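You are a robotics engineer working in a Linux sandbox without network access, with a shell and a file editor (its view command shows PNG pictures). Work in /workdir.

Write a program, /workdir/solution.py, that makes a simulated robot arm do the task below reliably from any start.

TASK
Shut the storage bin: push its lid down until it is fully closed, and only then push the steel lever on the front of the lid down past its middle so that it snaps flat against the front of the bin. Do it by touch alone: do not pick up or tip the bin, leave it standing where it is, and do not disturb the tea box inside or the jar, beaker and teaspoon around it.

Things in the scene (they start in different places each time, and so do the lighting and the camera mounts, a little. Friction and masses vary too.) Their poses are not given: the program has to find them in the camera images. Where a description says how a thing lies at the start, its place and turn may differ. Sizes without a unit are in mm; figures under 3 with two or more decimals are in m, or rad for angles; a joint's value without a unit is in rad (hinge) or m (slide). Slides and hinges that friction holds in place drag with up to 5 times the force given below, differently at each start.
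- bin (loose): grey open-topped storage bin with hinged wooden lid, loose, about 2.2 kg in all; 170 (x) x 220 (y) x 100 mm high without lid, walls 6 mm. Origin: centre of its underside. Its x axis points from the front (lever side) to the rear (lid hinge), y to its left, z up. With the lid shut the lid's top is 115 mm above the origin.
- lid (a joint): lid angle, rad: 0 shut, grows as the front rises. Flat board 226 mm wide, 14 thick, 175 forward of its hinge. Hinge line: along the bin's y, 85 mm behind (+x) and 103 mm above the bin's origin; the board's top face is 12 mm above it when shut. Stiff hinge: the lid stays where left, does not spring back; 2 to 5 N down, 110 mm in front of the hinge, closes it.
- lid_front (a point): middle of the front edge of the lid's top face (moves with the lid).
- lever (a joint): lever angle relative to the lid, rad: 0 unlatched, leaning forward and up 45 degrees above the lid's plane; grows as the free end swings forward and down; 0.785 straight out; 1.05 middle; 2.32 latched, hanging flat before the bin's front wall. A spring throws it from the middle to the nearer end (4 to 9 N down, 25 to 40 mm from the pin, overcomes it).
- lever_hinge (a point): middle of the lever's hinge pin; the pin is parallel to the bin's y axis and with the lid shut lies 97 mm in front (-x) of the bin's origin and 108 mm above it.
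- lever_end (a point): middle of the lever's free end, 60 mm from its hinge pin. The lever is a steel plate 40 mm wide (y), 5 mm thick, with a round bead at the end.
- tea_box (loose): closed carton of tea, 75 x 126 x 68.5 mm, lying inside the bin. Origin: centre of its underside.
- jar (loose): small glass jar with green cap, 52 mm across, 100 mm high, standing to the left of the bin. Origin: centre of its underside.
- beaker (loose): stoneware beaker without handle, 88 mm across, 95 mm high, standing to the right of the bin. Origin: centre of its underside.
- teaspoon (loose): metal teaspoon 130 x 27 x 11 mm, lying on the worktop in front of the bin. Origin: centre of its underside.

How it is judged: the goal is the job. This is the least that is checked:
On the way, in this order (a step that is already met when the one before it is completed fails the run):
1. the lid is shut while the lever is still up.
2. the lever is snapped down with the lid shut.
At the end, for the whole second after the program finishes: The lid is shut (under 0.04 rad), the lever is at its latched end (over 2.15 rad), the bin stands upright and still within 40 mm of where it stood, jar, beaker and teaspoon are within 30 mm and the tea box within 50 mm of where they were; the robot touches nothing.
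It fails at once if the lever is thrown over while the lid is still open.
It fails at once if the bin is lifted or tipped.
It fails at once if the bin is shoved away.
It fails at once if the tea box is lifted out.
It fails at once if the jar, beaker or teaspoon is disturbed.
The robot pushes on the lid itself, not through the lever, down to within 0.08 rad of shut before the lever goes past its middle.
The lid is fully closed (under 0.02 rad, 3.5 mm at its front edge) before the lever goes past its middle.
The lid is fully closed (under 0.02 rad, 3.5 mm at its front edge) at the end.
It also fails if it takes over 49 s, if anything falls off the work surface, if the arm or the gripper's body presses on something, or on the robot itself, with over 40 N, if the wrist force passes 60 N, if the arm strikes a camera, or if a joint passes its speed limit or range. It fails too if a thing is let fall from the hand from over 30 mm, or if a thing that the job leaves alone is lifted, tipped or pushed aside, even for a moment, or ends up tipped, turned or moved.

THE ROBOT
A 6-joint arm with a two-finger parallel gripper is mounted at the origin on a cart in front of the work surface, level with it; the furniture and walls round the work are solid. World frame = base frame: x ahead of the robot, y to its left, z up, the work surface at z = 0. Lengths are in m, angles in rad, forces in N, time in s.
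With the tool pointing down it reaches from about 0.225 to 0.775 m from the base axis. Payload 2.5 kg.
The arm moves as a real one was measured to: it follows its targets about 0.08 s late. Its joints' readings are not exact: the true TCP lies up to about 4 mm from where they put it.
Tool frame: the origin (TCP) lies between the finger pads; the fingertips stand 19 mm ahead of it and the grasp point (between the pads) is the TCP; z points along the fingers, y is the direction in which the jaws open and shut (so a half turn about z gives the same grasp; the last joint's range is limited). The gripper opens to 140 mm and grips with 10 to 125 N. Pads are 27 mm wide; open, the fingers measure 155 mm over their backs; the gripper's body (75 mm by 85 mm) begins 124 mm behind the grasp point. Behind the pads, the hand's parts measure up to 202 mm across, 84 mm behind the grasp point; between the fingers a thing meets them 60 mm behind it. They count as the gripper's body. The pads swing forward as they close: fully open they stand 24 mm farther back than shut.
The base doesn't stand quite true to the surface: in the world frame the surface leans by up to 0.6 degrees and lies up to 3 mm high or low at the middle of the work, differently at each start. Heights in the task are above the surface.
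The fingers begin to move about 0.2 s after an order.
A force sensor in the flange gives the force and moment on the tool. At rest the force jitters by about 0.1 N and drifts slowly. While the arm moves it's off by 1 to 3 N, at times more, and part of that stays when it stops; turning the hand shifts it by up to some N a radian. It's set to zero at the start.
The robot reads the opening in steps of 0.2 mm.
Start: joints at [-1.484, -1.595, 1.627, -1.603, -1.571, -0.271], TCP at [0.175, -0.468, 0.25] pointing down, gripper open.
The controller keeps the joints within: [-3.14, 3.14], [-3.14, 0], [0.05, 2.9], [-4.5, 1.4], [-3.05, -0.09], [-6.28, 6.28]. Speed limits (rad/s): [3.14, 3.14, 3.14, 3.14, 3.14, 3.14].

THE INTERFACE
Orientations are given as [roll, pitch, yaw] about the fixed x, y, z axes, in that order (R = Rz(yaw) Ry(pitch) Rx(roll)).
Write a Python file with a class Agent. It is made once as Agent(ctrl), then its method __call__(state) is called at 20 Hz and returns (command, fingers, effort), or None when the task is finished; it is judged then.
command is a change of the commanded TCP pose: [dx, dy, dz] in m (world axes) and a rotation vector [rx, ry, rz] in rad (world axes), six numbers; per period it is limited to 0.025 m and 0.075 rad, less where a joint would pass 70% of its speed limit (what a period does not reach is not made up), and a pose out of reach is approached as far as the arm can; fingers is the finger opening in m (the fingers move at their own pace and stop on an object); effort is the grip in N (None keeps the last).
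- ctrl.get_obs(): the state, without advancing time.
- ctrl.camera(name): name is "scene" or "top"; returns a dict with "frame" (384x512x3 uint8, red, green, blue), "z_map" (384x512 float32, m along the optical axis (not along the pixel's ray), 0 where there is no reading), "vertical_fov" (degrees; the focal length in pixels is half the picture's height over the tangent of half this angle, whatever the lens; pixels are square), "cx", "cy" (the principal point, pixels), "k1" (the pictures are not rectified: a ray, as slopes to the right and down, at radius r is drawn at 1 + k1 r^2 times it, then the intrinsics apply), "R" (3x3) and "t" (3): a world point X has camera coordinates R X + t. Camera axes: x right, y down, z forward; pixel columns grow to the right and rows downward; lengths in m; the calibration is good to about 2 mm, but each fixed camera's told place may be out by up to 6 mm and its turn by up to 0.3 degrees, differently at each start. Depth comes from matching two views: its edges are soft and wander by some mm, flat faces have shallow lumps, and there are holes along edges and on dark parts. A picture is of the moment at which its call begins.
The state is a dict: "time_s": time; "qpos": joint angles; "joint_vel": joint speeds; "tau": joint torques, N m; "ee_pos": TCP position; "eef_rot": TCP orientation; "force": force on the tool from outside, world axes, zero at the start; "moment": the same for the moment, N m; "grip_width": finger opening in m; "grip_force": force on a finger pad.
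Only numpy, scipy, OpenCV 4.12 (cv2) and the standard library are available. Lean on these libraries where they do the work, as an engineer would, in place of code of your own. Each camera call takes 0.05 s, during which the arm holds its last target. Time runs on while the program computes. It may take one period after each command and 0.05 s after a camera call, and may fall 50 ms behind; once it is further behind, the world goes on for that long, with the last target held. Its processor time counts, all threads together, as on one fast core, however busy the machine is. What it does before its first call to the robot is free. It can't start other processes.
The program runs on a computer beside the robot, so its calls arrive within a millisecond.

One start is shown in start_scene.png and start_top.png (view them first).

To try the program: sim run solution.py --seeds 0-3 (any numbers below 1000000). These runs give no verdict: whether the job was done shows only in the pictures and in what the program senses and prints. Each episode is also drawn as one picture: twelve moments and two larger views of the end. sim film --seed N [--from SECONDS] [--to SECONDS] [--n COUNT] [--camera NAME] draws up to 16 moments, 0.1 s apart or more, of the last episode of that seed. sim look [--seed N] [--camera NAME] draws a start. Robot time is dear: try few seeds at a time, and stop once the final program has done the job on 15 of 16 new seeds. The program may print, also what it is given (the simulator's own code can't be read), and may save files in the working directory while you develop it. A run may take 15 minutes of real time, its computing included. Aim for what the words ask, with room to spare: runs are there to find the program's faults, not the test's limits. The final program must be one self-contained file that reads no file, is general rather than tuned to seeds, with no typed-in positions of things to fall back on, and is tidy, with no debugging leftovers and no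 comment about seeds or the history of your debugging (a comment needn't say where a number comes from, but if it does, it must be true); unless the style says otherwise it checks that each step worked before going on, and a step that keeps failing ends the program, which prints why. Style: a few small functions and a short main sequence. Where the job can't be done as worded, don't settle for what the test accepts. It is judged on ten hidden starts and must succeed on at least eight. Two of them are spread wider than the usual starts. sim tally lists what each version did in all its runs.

View /workdir/start_scene.png

View /workdir/start_top.png

```bash
cd /workdir; ls -la; sim --help; sim run --help; sim film --help; sim look --help; nproc; python3 -c "import matplotlib; print(matplotlib.__version__)"
```

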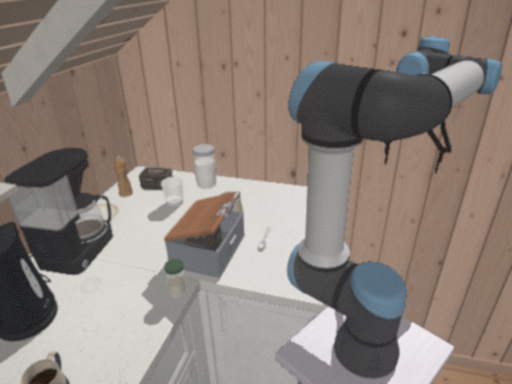

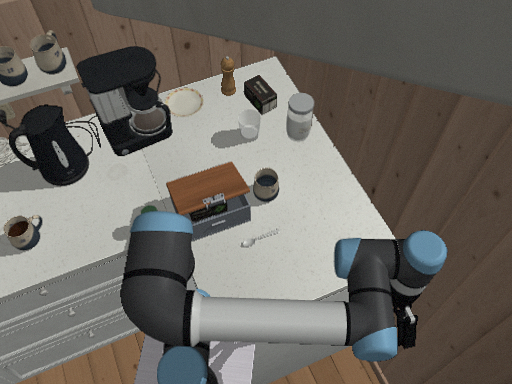

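```text
total 632
drwxr-xr-x  3 agent agent   4096 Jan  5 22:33 .
drwxr-xr-x 23 root  root    4096 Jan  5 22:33 ..
drwxr-xr-x  2 agent agent   4096 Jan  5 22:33 pics
-rw-r--r--  1 agent agent 298900 Jan  1  1970 start_scene.png
-rw-r--r--  1 agent agent 334491 Jan  1  1970 start_top.png
usage: sim [-h] {run,look,film,tally} ...

positional arguments:
  {run,look,film,tally}

options:
  -h, --help            show this help message and exit
usage: sim run [-h] [--seeds SEEDS] [--film] program

positional arguments:
  program

options:
  -h, --help     show this help message and exit
  --seeds SEEDS
  --film
usage: sim film [-h] [--seed SEED] [--from START] [--to STOP] [--n N]
                [--camera CAMERA]

options:
  -h, --help       show this help message and exit
  --seed SEED
  --from START
  --to STOP
  --n N
  --camera CAMERA
usage: sim look [-h] [--seed SEED] [--camera CAMERA]

options:
  -h, --help       show this help message and exit
  --seed SEED
  --camera CAMERA
4
Traceback (most recent call last):
  File "<string>", line 1, in <module>
    import matplotlib; print(matplotlib.__version__)
    ^^^^^^^^^^^^^^^^^
ModuleNotFoundError: No module named 'matplotlib'
```

```bash
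cd /workdir; mkdir -p data; cat > grab.py <<'E'
import numpy as np, pickle, time, os
class Agent:
    def __init__(s, ctrl): s.c=ctrl
    def __call__(s, st):
        d={n:[s.c.camera(n) for _ in range(2)] for n in ("scene","top")}
        d['state']=st
        fn='data/g_%d.pkl'%time.time_ns()
        pickle.dump(d,open(fn,'wb'))
        print(fn, os.getcwd()); print(st)
        for n in ("scene","top"):
            c=d[n][0]; print(n,{k:v for k,v in c.items() if k not in('frame','z_map')}, -np.array(c['R']).T@c['t'])
        return None
E
time sim run grab.py --seeds 0-5; ls data pics
```

```text
seed 0: ran (1.5 s)
  peaks (forces smoothed over 0.04 s; joint_speed as a share of its limit): {'wrist_N': 0.03, 'joint_speed': 0.0}
  printed:
    data/g_1799188430829686946.pkl /workdir
    {'time_s': 0.0, 'qpos': array([-1.484304, -1.5945  ,  1.6272  , -1.6035  , -1.5708  , -0.271308]), 'joint_vel': array([ 8.04082323e-04, -1.86564835e-04, -2.71894200e-03, -1.22154613e-03,
           -1.68824318e-03,  4.43851281e-05]), 'tau': array([-4.82863761e-02, -2.23399428e+01, -2.37183917e+01, -2.71007678e+00,
            2.48581461e-03,  2.12212642e-02]), 'ee_pos': array([ 0.17511093, -0.46834236,  0.25019886]), 'eef_rot': array([ 3.14158813e+00, -2.55445470e-06, -1.21299600e+00]), 'force': array([0., 0., 0.]), 'moment': array([-4.76335004e-05, -6.70218568e-04,  4.05422182e-04]), 'grip_force': 0.0, 'grip_width': 0.14007}
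    scene {'vertical_fov': 53.4507583214725, 'cx': 250.8308507954248, 'cy': 191.9919047387508, 'k1': -0.06014888416507317, 'R': array([[-0.70806833, -0.7056024 , -0.02764944],
           [-0.33073489,  0.36597714, -0.86987077],
           [ 0.62390197, -0.60678331, -0.49250416]]), 't': array([0.25612843, 0.35910778, 0.88986808])} [-0.25506455  0.5892567   0.7577229 ]
    top {'vertical_fov': 41.29220129973983, 'cx': 247.56601553225377, 'cy': 195.02998090263614, 'k1': 0.07753167397202985, 'R': array([[ 0.1036768 , -0.99460763, -0.00260332],
           [-0.85459868, -0.08774276, -0.51182254],
           [ 0.50883418,  0.05528892, -0.85908726]]), 't': array([-0.1564918 ,  0.52778428,  1.38204327])} [-0.23596253 -0.18575037  1.45702025]
seed 1: ran (1.5 s)
  peaks (forces smoothed over 0.04 s; joint_speed as a share of its limit): {'wrist_N': 0.02, 'joint_speed': 0.0}
  printed:
    data/g_1799188430733170660.pkl /workdir
    {'time_s': 0.0, 'qpos': array([-1.484304, -1.5945  ,  1.6272  , -1.6035  , -1.5708  , -0.271296]), 'joint_vel': array([-0.00047283,  0.00021542, -0.00194709,  0.00018871,  0.00220834,
            0.0020897 ]), 'tau': array([  0.24557453, -22.64229986, -23.67849435,  -2.69213927,
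             0.07738657,   0.04945733]), 'ee_pos': array([ 0.17511093, -0.46834236,  0.25019886]), 'eef_rot': array([ 3.14158813e+00, -2.55450898e-06, -1.21300800e+00]), 'force': array([0., 0., 0.]), 'moment': array([0.00776821, 0.00517851, 0.00292715]), 'grip_force': 0.0, 'grip_width': 0.14007}
    scene {'vertical_fov': 53.4507583214725, 'cx': 250.8308507954248, 'cy': 191.9919047387508, 'k1': -0.06014888416507317, 'R': array([[-0.6804089 , -0.73283181,  0.00112408],
           [-0.36314264,  0.33583223, -0.86910537],
           [ 0.63653056, -0.59175523, -0.49462571]]), 't': array([0.28945906, 0.36976775, 0.88603666])} [-0.23276046  0.61226171  0.75929828]
    top {'vertical_fov': 41.29220129973983, 'cx': 247.56601553225377, 'cy': 195.02998090263614, 'k1': 0.07753167397202985, 'R': array([[ 0.07392424, -0.99717655, -0.01319587],
           [-0.87155443, -0.05816902, -0.48683595],
           [ 0.4846938 ,  0.04748989, -0.87339374]]), 't': array([-0.15120135,  0.50241309,  1.38946339])} [-0.2244065  -0.18753504  1.45614615]
seed 2: ran (1.5 s)
  peaks (forces smoothed over 0.04 s; joint_speed as a share of its limit): {'wrist_N': 0.02, 'joint_speed': 0.0}
  printed:
    data/g_1799188430729228062.pkl /workdir
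    {'time_s': 0.0, 'qpos': array([-1.484292, -1.5945  ,  1.6272  , -1.6035  , -1.5708  , -0.271296]), 'joint_vel': array([-0.00101813, -0.00087497,  0.00124517,  0.00036063,  0.00100308,
           -0.00166694]), 'tau': array([-1.16790937e-01, -2.24052191e+01, -2.37237131e+01, -2.71357723e+00,
            3.04270273e-03, -3.81786789e-02]), 'ee_pos': array([ 0.17511655, -0.46834026,  0.25019886]), 'eef_rot': array([ 3.14158813e+00, -2.55450898e-06, -1.21299600e+00]), 'force': array([0., 0., 0.]), 'moment': array([-0.00011925,  0.00112855,  0.00085103]), 'grip_force': 0.0, 'grip_width': 0.14007}
    scene {'vertical_fov': 53.4507583214725, 'cx': 250.8308507954248, 'cy': 191.9919047387508, 'k1': -0.06014888416507317, 'R': array([[-0.68738521, -0.72627643, -0.0049122 ],
           [-0.35787742,  0.34458334, -0.86786294],
           [ 0.63200105, -0.59479818, -0.49677942]]), 't': array([0.25116624, 0.36570717, 0.89355333])} [-0.26120035  0.58788342  0.76251638]
    top {'vertical_fov': 41.29220129973983, 'cx': 247.56601553225377, 'cy': 195.02998090263614, 'k1': 0.07753167397202985, 'R': array([[ 0.08117544, -0.99643547, -0.02295422],
           [-0.86067645, -0.0584643 , -0.50578452],
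           [ 0.50263964,  0.06081344, -0.86235441]]), 't': array([-0.15096421,  0.51715902,  1.41279778])} [-0.25276698 -0.20610784  1.47643815]
seed 3: ran (1.5 s)
  peaks (forces smoothed over 0.04 s; joint_speed as a share of its limit): {'wrist_N': 0.02, 'joint_speed': 0.0}
  printed:
    data/g_1799188430837114612.pkl /workdir
    {'time_s': 0.0, 'qpos': array([-1.484292, -1.5945  ,  1.6272  , -1.6035  , -1.570788, -0.271296]), 'joint_vel': array([-0.00060707,  0.00131719,  0.00086202,  0.00054951,  0.00015899,
           -0.00127846]), 'tau': array([-2.59886462e-01, -2.26881508e+01, -2.37230806e+01, -2.64500879e+00,
            1.34604991e-02, -7.55665923e-03]), 'ee_pos': array([ 0.17512043, -0.46833993,  0.25019886]), 'eef_rot': array([-3.14158562e+00, -5.77027209e-06, -1.21299600e+00]), 'force': array([0., 0., 0.]), 'moment': array([-0.00611548,  0.00095785,  0.00466199]), 'grip_force': 0.0, 'grip_width': 0.14007}
    scene {'vertical_fov': 53.4507583214725, 'cx': 250.8308507954248, 'cy': 191.9919047387508, 'k1': -0.06014888416507317, 'R': array([[-0.67431208, -0.73834648,  0.01215344],
           [-0.36423755,  0.31824157, -0.87524471],
           [ 0.64236612, -0.59461482, -0.48352764]]), 't': array([0.26191046, 0.37593146, 0.88949829])} [-0.25784583  0.60265251  0.75594593]
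    top {'vertical_fov': 41.29220129973983, 'cx': 247.56601553225377, 'cy': 195.02998090263614, 'k1': 0.07753167397202985, 'R': array([[ 0.1075966 , -0.99418142, -0.00512536],
           [-0.85733301, -0.09017325, -0.50680262],
           [ 0.50339158,  0.05892438, -0.86204689]]), 't': array([-0.16499614,  0.50987543,  1.39927758])} [-0.2494985  -0.20051054  1.46380342]
seed 4: ran (1.5 s)
  peaks (forces smoothed over 0.04 s; joint_speed as a share of its limit): {'wrist_N': 0.02, 'joint_speed': 0.0}
  printed:
    data/g_1799188437766051382.pkl /workdir
    {'time_s': 0.0, 'qpos': array([-1.484304, -1.5945  ,  1.6272  , -1.6035  , -1.5708  , -0.271296]), 'joint_vel': array([ 0.00014684,  0.00030129, -0.00054222, -0.00083641, -0.00094186,
            0.00048017]), 'tau': array([  0.19490479, -22.79198913, -23.71553616,  -2.6774226 ,
            -0.02816719,  -0.02910568]), 'ee_pos': array([ 0.17511093, -0.46834236,  0.25019886]), 'eef_rot': array([ 3.14158813e+00, -2.55450898e-06, -1.21300800e+00]), 'force': array([0., 0., 0.]), 'moment': array([ 0.00108484, -0.00202901,  0.00949477]), 'grip_force': 0.0, 'grip_width': 0.14007}
    scene {'vertical_fov': 53.4507583214725, 'cx': 250.8308507954248, 'cy': 191.9919047387508, 'k1': -0.06014888416507317, 'R': array([[-0.68957889, -0.72410485,  0.0123742 ],
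           [-0.37150617,  0.33902212, -0.8643189 ],
           [ 0.62166238, -0.60061316, -0.50279192]]), 't': array([0.27214598, 0.37732427, 0.91220467])} [-0.23923891  0.61702308  0.78141005]
    top {'vertical_fov': 41.29220129973983, 'cx': 247.56601553225377, 'cy': 195.02998090263614, 'k1': 0.07753167397202985, 'R': array([[ 0.06005196, -0.99810445, -0.01346366],
           [-0.86147133, -0.04500834, -0.50580766],
           [ 0.5042429 ,  0.0419733 , -0.86254121]]), 't': array([-0.15407667,  0.53262119,  1.37596688])} [-0.22573104 -0.18756609  1.45415758]
seed 5: ran (1.5 s)
  peaks (forces smoothed over 0.04 s; joint_speed as a share of its limit): {'wrist_N': 0.02, 'joint_speed': 0.0}
  printed:
    data/g_1799188437578875968.pkl /workdir
    {'time_s': 0.0, 'qpos': array([-1.484292, -1.5945  ,  1.6272  , -1.6035  , -1.5708  , -0.271308]), 'joint_vel': array([ 0.00048109,  0.0022119 , -0.00096264, -0.00232136,  0.00047786,
            0.0001642 ]), 'tau': array([ -0.1094156 , -22.46537959, -23.79354493,  -2.67166914,
            -0.05496448,   0.02467247]), 'ee_pos': array([ 0.17511655, -0.46834026,  0.25019886]), 'eef_rot': array([ 3.14158813e+00, -2.55445470e-06, -1.21298400e+00]), 'force': array([0., 0., 0.]), 'moment': array([-0.00913768, -0.00321382, -0.00077957]), 'grip_force': 0.0, 'grip_width': 0.14007}
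    scene {'vertical_fov': 53.4507583214725, 'cx': 250.8308507954248, 'cy': 191.9919047387508, 'k1': -0.06014888416507317, 'R': array([[-0.68265288, -0.73055235, -0.01668262],
           [-0.33330877,  0.33160918, -0.88257612],
           [ 0.65030017, -0.59693267, -0.46987347]]), 't': array([0.29226335, 0.3823025 , 0.88435044])} [-0.24815405  0.61463632  0.75781959]
    top {'vertical_fov': 41.29220129973983, 'cx': 247.56601553225377, 'cy': 195.02998090263614, 'k1': 0.07753167397202985, 'R': array([[ 0.07902863, -0.99672386, -0.01720555],
           [-0.85549392, -0.05895031, -0.51444632],
           [ 0.51174665,  0.05537523, -0.85734996]]), 't': array([-0.15606316,  0.52496555,  1.40888554])} [-0.25955416 -0.20262236  1.47528941]
6 run
data:
g_1799188430729228062.pkl
g_1799188430733170660.pkl
g_1799188430829686946.pkl
g_1799188430837114612.pkl
g_1799188437578875968.pkl
g_1799188437766051382.pkl

pics:

real	0m17.073s
user	0m0.021s
sys	0m0.013s
```

```bash
cd /workdir; cd data; mv g_1799188430829686946.pkl s0.pkl; mv g_1799188430733170660.pkl s1.pkl; mv g_1799188430729228062.pkl s2.pkl; mv g_1799188430837114612.pkl s3.pkl; mv g_1799188437766051382.pkl s4.pkl; mv g_1799188437578875968.pkl s5.pkl; cd ..
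cat > viz.py <<'E'
import numpy as np, pickle, cv2
def cloud(c):
    h,w=c['z_map'].shape; f=h/2/np.tan(np.radians(c['vertical_fov'])/2)
    K=np.array([[f,0,c['cx']],[0,f,c['cy']],[0,0,1]])
    px=np.dstack(np.meshgrid(np.arange(w),np.arange(h))).astype(np.float32).reshape(-1,1,2)
    r=cv2.undistortPoints(px,K,np.array([c['k1'],0,0,0])).reshape(h,w,2)
    P=np.dstack([r,np.ones((h,w))])*c['z_map'][...,None]
    return (P-c['t'])@c['R']
if __name__=='__main__':
    rows=[];rows2=[]
    for s in range(6):
        d=pickle.load(open(f'data/s{s}.pkl','rb'))
        a=cv2.resize(d['scene'][0]['frame'][150:320,130:300],None,fx=2.5,fy=2.5,interpolation=cv2.INTER_CUBIC)
        b=cv2.resize(d['top'][0]['frame'][110:280,130:300],None,fx=2.5,fy=2.5,interpolation=cv2.INTER_CUBIC)
        rows.append(np.hstack([a,b]))
    cv2.imwrite('pics/a.png',np.vstack([np.hstack(rows[i:i+2]) for i in (0,2,4)])[...,::-1])
    d=pickle.load(open(f'data/s0.pkl','rb'))
    ims=[]
    for n in('scene','top'):
        c=d[n][0];P=cloud(c)[c['z_map']>0];C=c['frame'][c['z_map']>0]
        o=np.argsort(P[:,2]);P=P[o];C=C[o]
        im=np.zeros((700,800,3),np.uint8);im2=im.copy()
        u=(400-P[:,1]*400).astype(int);v=(600-P[:,0]*400).astype(int);k=(u>=0)&(u<799)&(v>=0)&(v<699)&(P[:,2]>-.05)
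        H=cv2.applyColorMap(np.clip(P[:,2]*255/0.9,0,255).astype(np.uint8)[:,None],cv2.COLORMAP_JET)[:,0]
        for a in(0,1):
          for b in (0,1):
            im[v[k]+a,u[k]+b]=C[k][:,::-1]; im2[v[k]+a,u[k]+b]=H[k]
        ims.append(np.hstack([im,im2]))
    cv2.imwrite('pics/b.png',np.vstack(ims))
E
python3 viz.py
```

View /workdir/pics/a.png

View /workdir/pics/b.png

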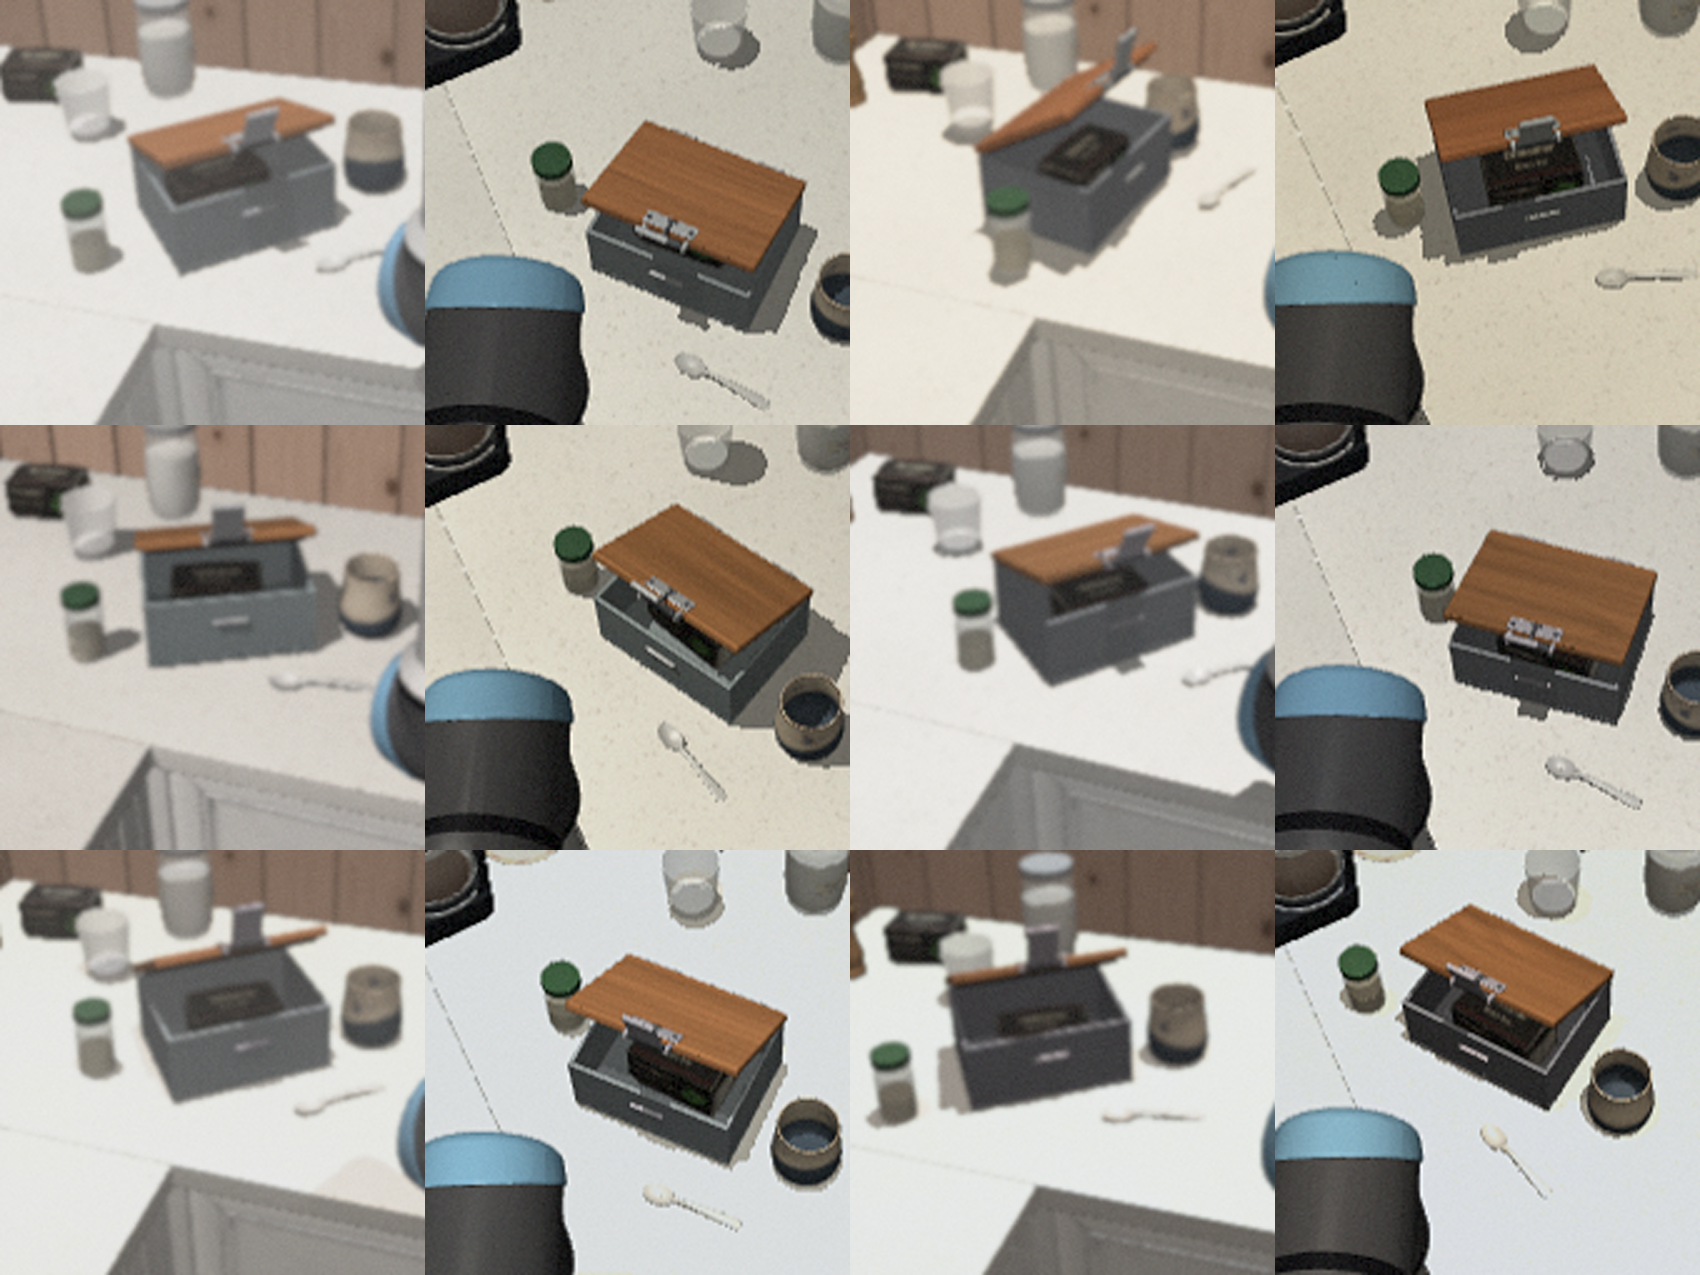

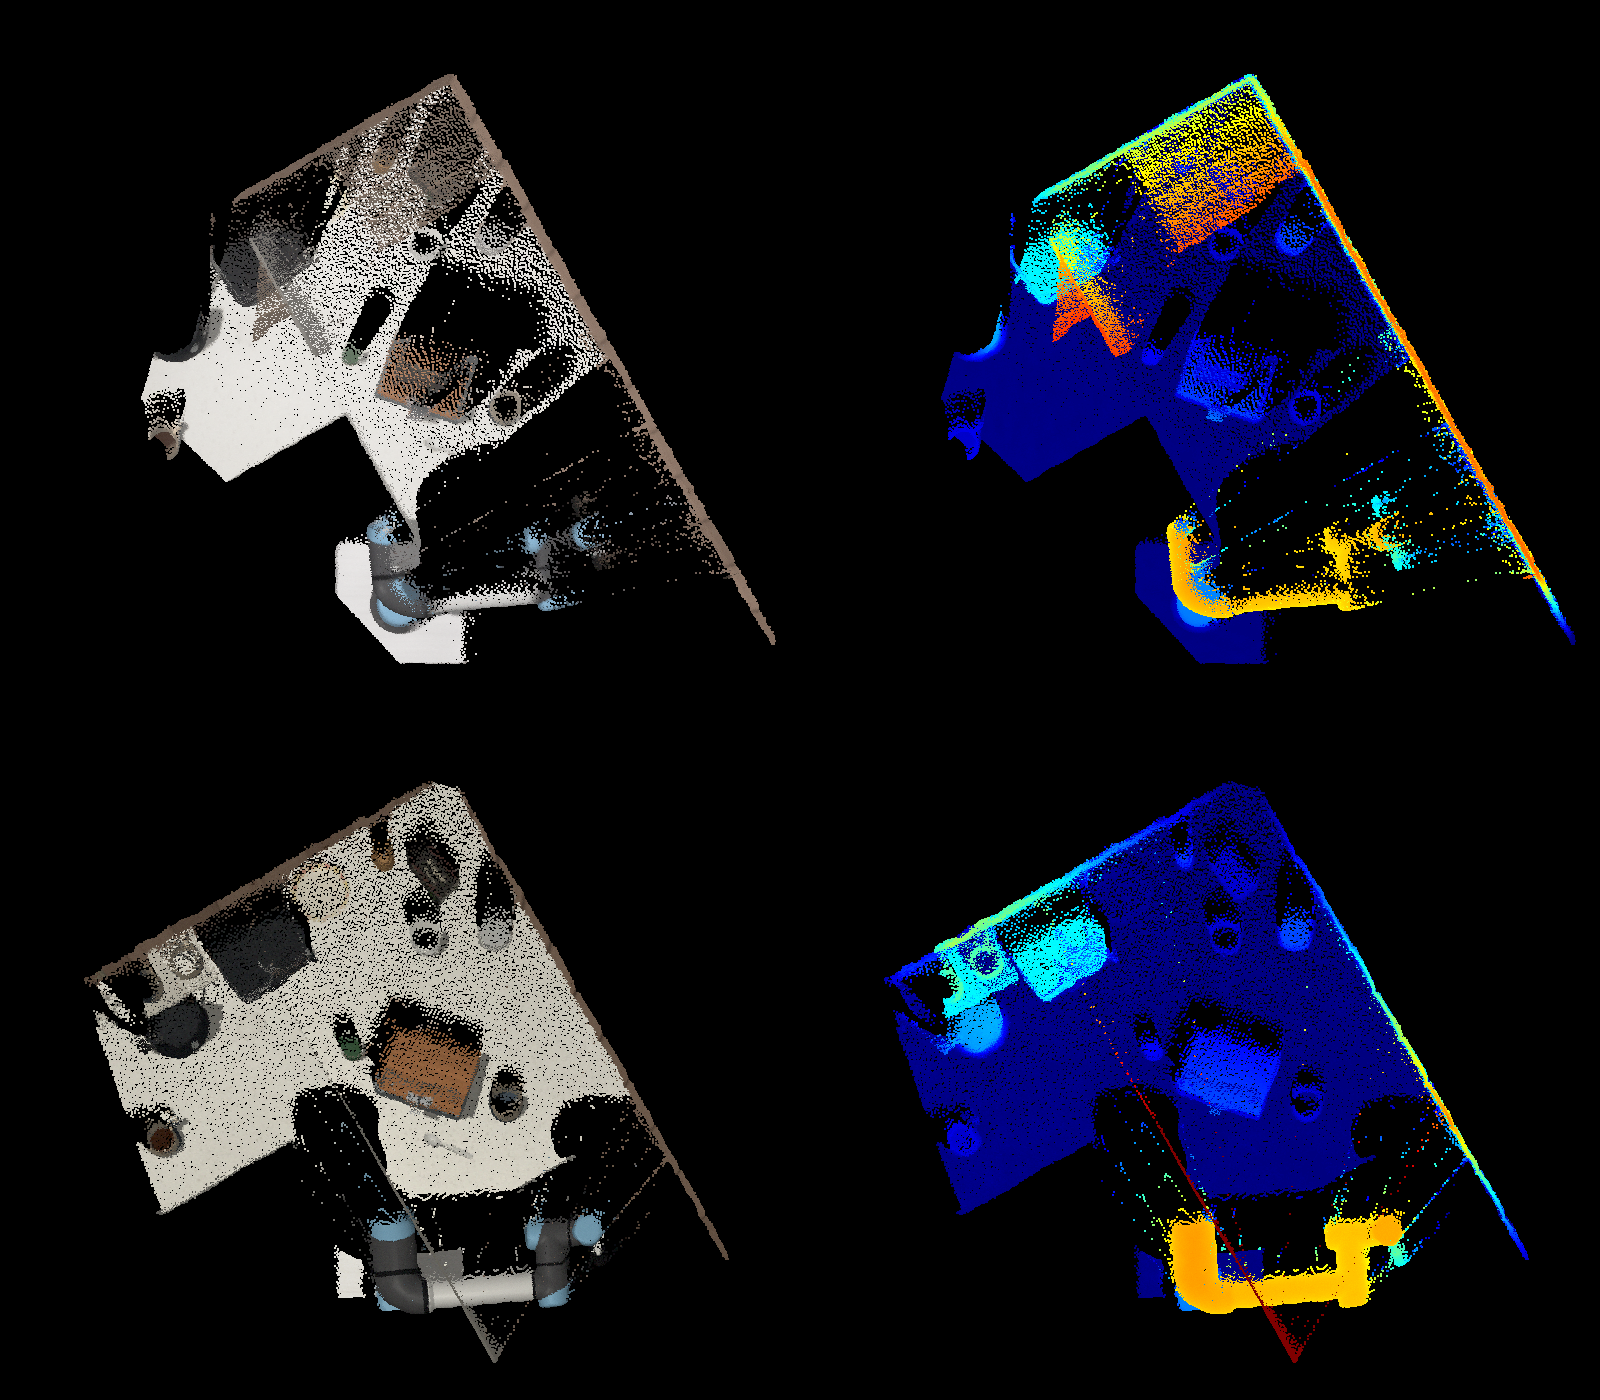

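```bash
cd /workdir; cat > v2.py <<'E'
from viz import *
np.set_printoptions(linewidth=200,precision=2,suppress=True)
for s in (0,4):
    d=pickle.load(open(f'data/s{s}.pkl','rb'))
    c=d['scene'][0];P=cloud(c)[c['z_map']>0]
    print('y   ',np.arange(.5,-.4,-.05))
    for x in np.arange(1.0,.3,-.05):
        r=[]
        for y in np.arange(.5,-.4,-.05):
            k=(abs(P[:,0]-x)<.025)&(abs(P[:,1]-y)<.025)&(P[:,2]>.4)
            r.append(np.percentile(P[k,2],5) if k.sum()>10 else 0)
        print('%.2f'%x,np.array(r))
ims=[]
for s in range(6):
    d=pickle.load(open(f'data/s{s}.pkl','rb'))
    o=[]
    for n,sl in(('scene',np.s_[150:320,130:300]),('top',np.s_[110:280,130:300])):
        c=d[n][0];P=cloud(c)
        H=cv2.applyColorMap(np.clip((P[...,2]+.02)*255/0.28,0,255).astype(np.uint8),cv2.COLORMAP_TURBO);H[c['z_map']==0]=0
        o.append(cv2.resize(H[sl],None,fx=2.5,fy=2.5,interpolation=0))
        z=P[sl][...,2];k=abs(z)<.015
        dz=(d[n][0]['z_map']-d[n][1]['z_map'])[sl][k]
        print(s,n,'table',np.median(z[k])*1e3,z[k].std()*1e3,'tempo',np.median(abs(dz))*1e3)
    ims.append(np.hstack(o))
cv2.imwrite('pics/a.png',np.vstack([np.hstack(ims[i:i+2]) for i in (0,2,4)]))
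E
python3 v2.py; sim look --seed 1 --camera foo; sim look --seed 1
```

View /workdir/pics/a.png

```text
y    [ 0.5   0.45  0.4   0.35  0.3   0.25  0.2   0.15  0.1   0.05  0.   -0.05 -0.1  -0.15 -0.2  -0.25 -0.3  -0.35]
1.00 [0.   0.   0.   0.4  0.   0.   0.   0.58 0.61 0.62 0.64 0.66 0.68 0.69 0.   0.   0.42 0.45]
0.95 [0.   0.   0.   0.49 0.   0.   0.   0.   0.64 0.66 0.67 0.69 0.7  0.   0.   0.   0.41 0.42]
0.90 [0.   0.   0.   0.5  0.52 0.   0.   0.   0.66 0.69 0.7  0.   0.   0.   0.   0.   0.   0.42]
0.85 [0.   0.   0.   0.54 0.54 0.   0.   0.   0.   0.   0.   0.   0.   0.   0.   0.   0.   0.42]
0.80 [0.   0.   0.   0.57 0.58 0.59 0.   0.   0.   0.   0.   0.   0.   0.   0.   0.   0.   0.  ]
0.75 [0.   0.   0.   0.68 0.62 0.62 0.65 0.   0.   0.   0.   0.   0.   0.   0.   0.   0.   0.  ]
0.70 [0.   0.   0.   0.71 0.67 0.65 0.67 0.71 0.   0.   0.   0.   0.   0.   0.   0.   0.   0.  ]
0.65 [0.   0.   0.   0.73 0.   0.69 0.7  0.72 0.   0.   0.   0.   0.   0.   0.   0.   0.   0.  ]
0.60 [0.   0.   0.   0.   0.   0.   0.73 0.   0.   0.   0.   0.   0.   0.   0.   0.   0.   0.  ]
0.55 [0 0 0 0 0 0 0 0 0 0 0 0 0 0 0 0 0 0]
0.50 [0 0 0 0 0 0 0 0 0 0 0 0 0 0 0 0 0 0]
0.45 [0 0 0 0 0 0 0 0 0 0 0 0 0 0 0 0 0 0]
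0.40 [0 0 0 0 0 0 0 0 0 0 0 0 0 0 0 0 0 0]
0.35 [0 0 0 0 0 0 0 0 0 0 0 0 0 0 0 0 0 0]
y    [ 0.5   0.45  0.4   0.35  0.3   0.25  0.2   0.15  0.1   0.05  0.   -0.05 -0.1  -0.15 -0.2  -0.25 -0.3  -0.35]
1.00 [0.   0.4  0.41 0.46 0.   0.   0.   0.   0.61 0.63 0.65 0.67 0.69 0.   0.   0.   0.42 0.  ]
0.95 [0.   0.   0.5  0.49 0.   0.   0.   0.   0.64 0.66 0.69 0.7  0.   0.   0.   0.   0.42 0.42]
0.90 [0.   0.   0.51 0.5  0.52 0.   0.   0.   0.   0.69 0.   0.   0.   0.   0.   0.   0.   0.42]
0.85 [0.   0.   0.61 0.54 0.55 0.   0.   0.   0.   0.   0.   0.   0.   0.   0.   0.   0.   0.42]
0.80 [0.   0.   0.64 0.58 0.58 0.6  0.   0.   0.   0.   0.   0.   0.   0.   0.   0.   0.   0.  ]
0.75 [0.   0.   0.66 0.69 0.62 0.63 0.66 0.   0.   0.   0.   0.   0.   0.   0.   0.   0.   0.  ]
0.70 [0.   0.   0.7  0.71 0.65 0.66 0.68 0.   0.   0.   0.   0.   0.   0.   0.   0.   0.   0.  ]
0.65 [0.   0.72 0.72 0.   0.   0.69 0.7  0.   0.   0.   0.   0.   0.   0.   0.   0.   0.   0.  ]
0.60 [0 0 0 0 0 0 0 0 0 0 0 0 0 0 0 0 0 0]
0.55 [0 0 0 0 0 0 0 0 0 0 0 0 0 0 0 0 0 0]
0.50 [0 0 0 0 0 0 0 0 0 0 0 0 0 0 0 0 0 0]
0.45 [0 0 0 0 0 0 0 0 0 0 0 0 0 0 0 0 0 0]
0.40 [0 0 0 0 0 0 0 0 0 0 0 0 0 0 0 0 0 0]
0.35 [0 0 0 0 0 0 0 0 0 0 0 0 0 0 0 0 0 0]
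0 scene table 2.6593423818429005 4.0732203148199355 tempo 2.7698278
0 top table 4.895691827510244 4.345907572794928 tempo 4.3058395
1 scene table -5.663894021420071 4.329893799107503 tempo 2.7609468
1 top table -4.062342616868174 4.986185594784558 tempo 4.081607
2 scene table -2.3541068193752324 4.463760237789303 tempo 2.7195215
2 top table 3.5414457784700644 4.649378283585119 tempo 4.2183995
3 scene table -0.014904137479570522 4.4284926384192245 tempo 2.6958585
3 top table -5.401234051038664 5.206867374249268 tempo 4.218936
4 scene table 4.443931746750172 4.1142256829019646 tempo 2.7749538
4 top table -3.353018565927983 5.111945298532695 tempo 4.2324066
5 scene table -0.349293503104411 3.792292335974692 tempo 2.8594732
5 top table -3.036318524235461 5.1191252682163 tempo 4.3011904
picture: /workdir/pics/look_2.png
refused: cameras: scene, top
```

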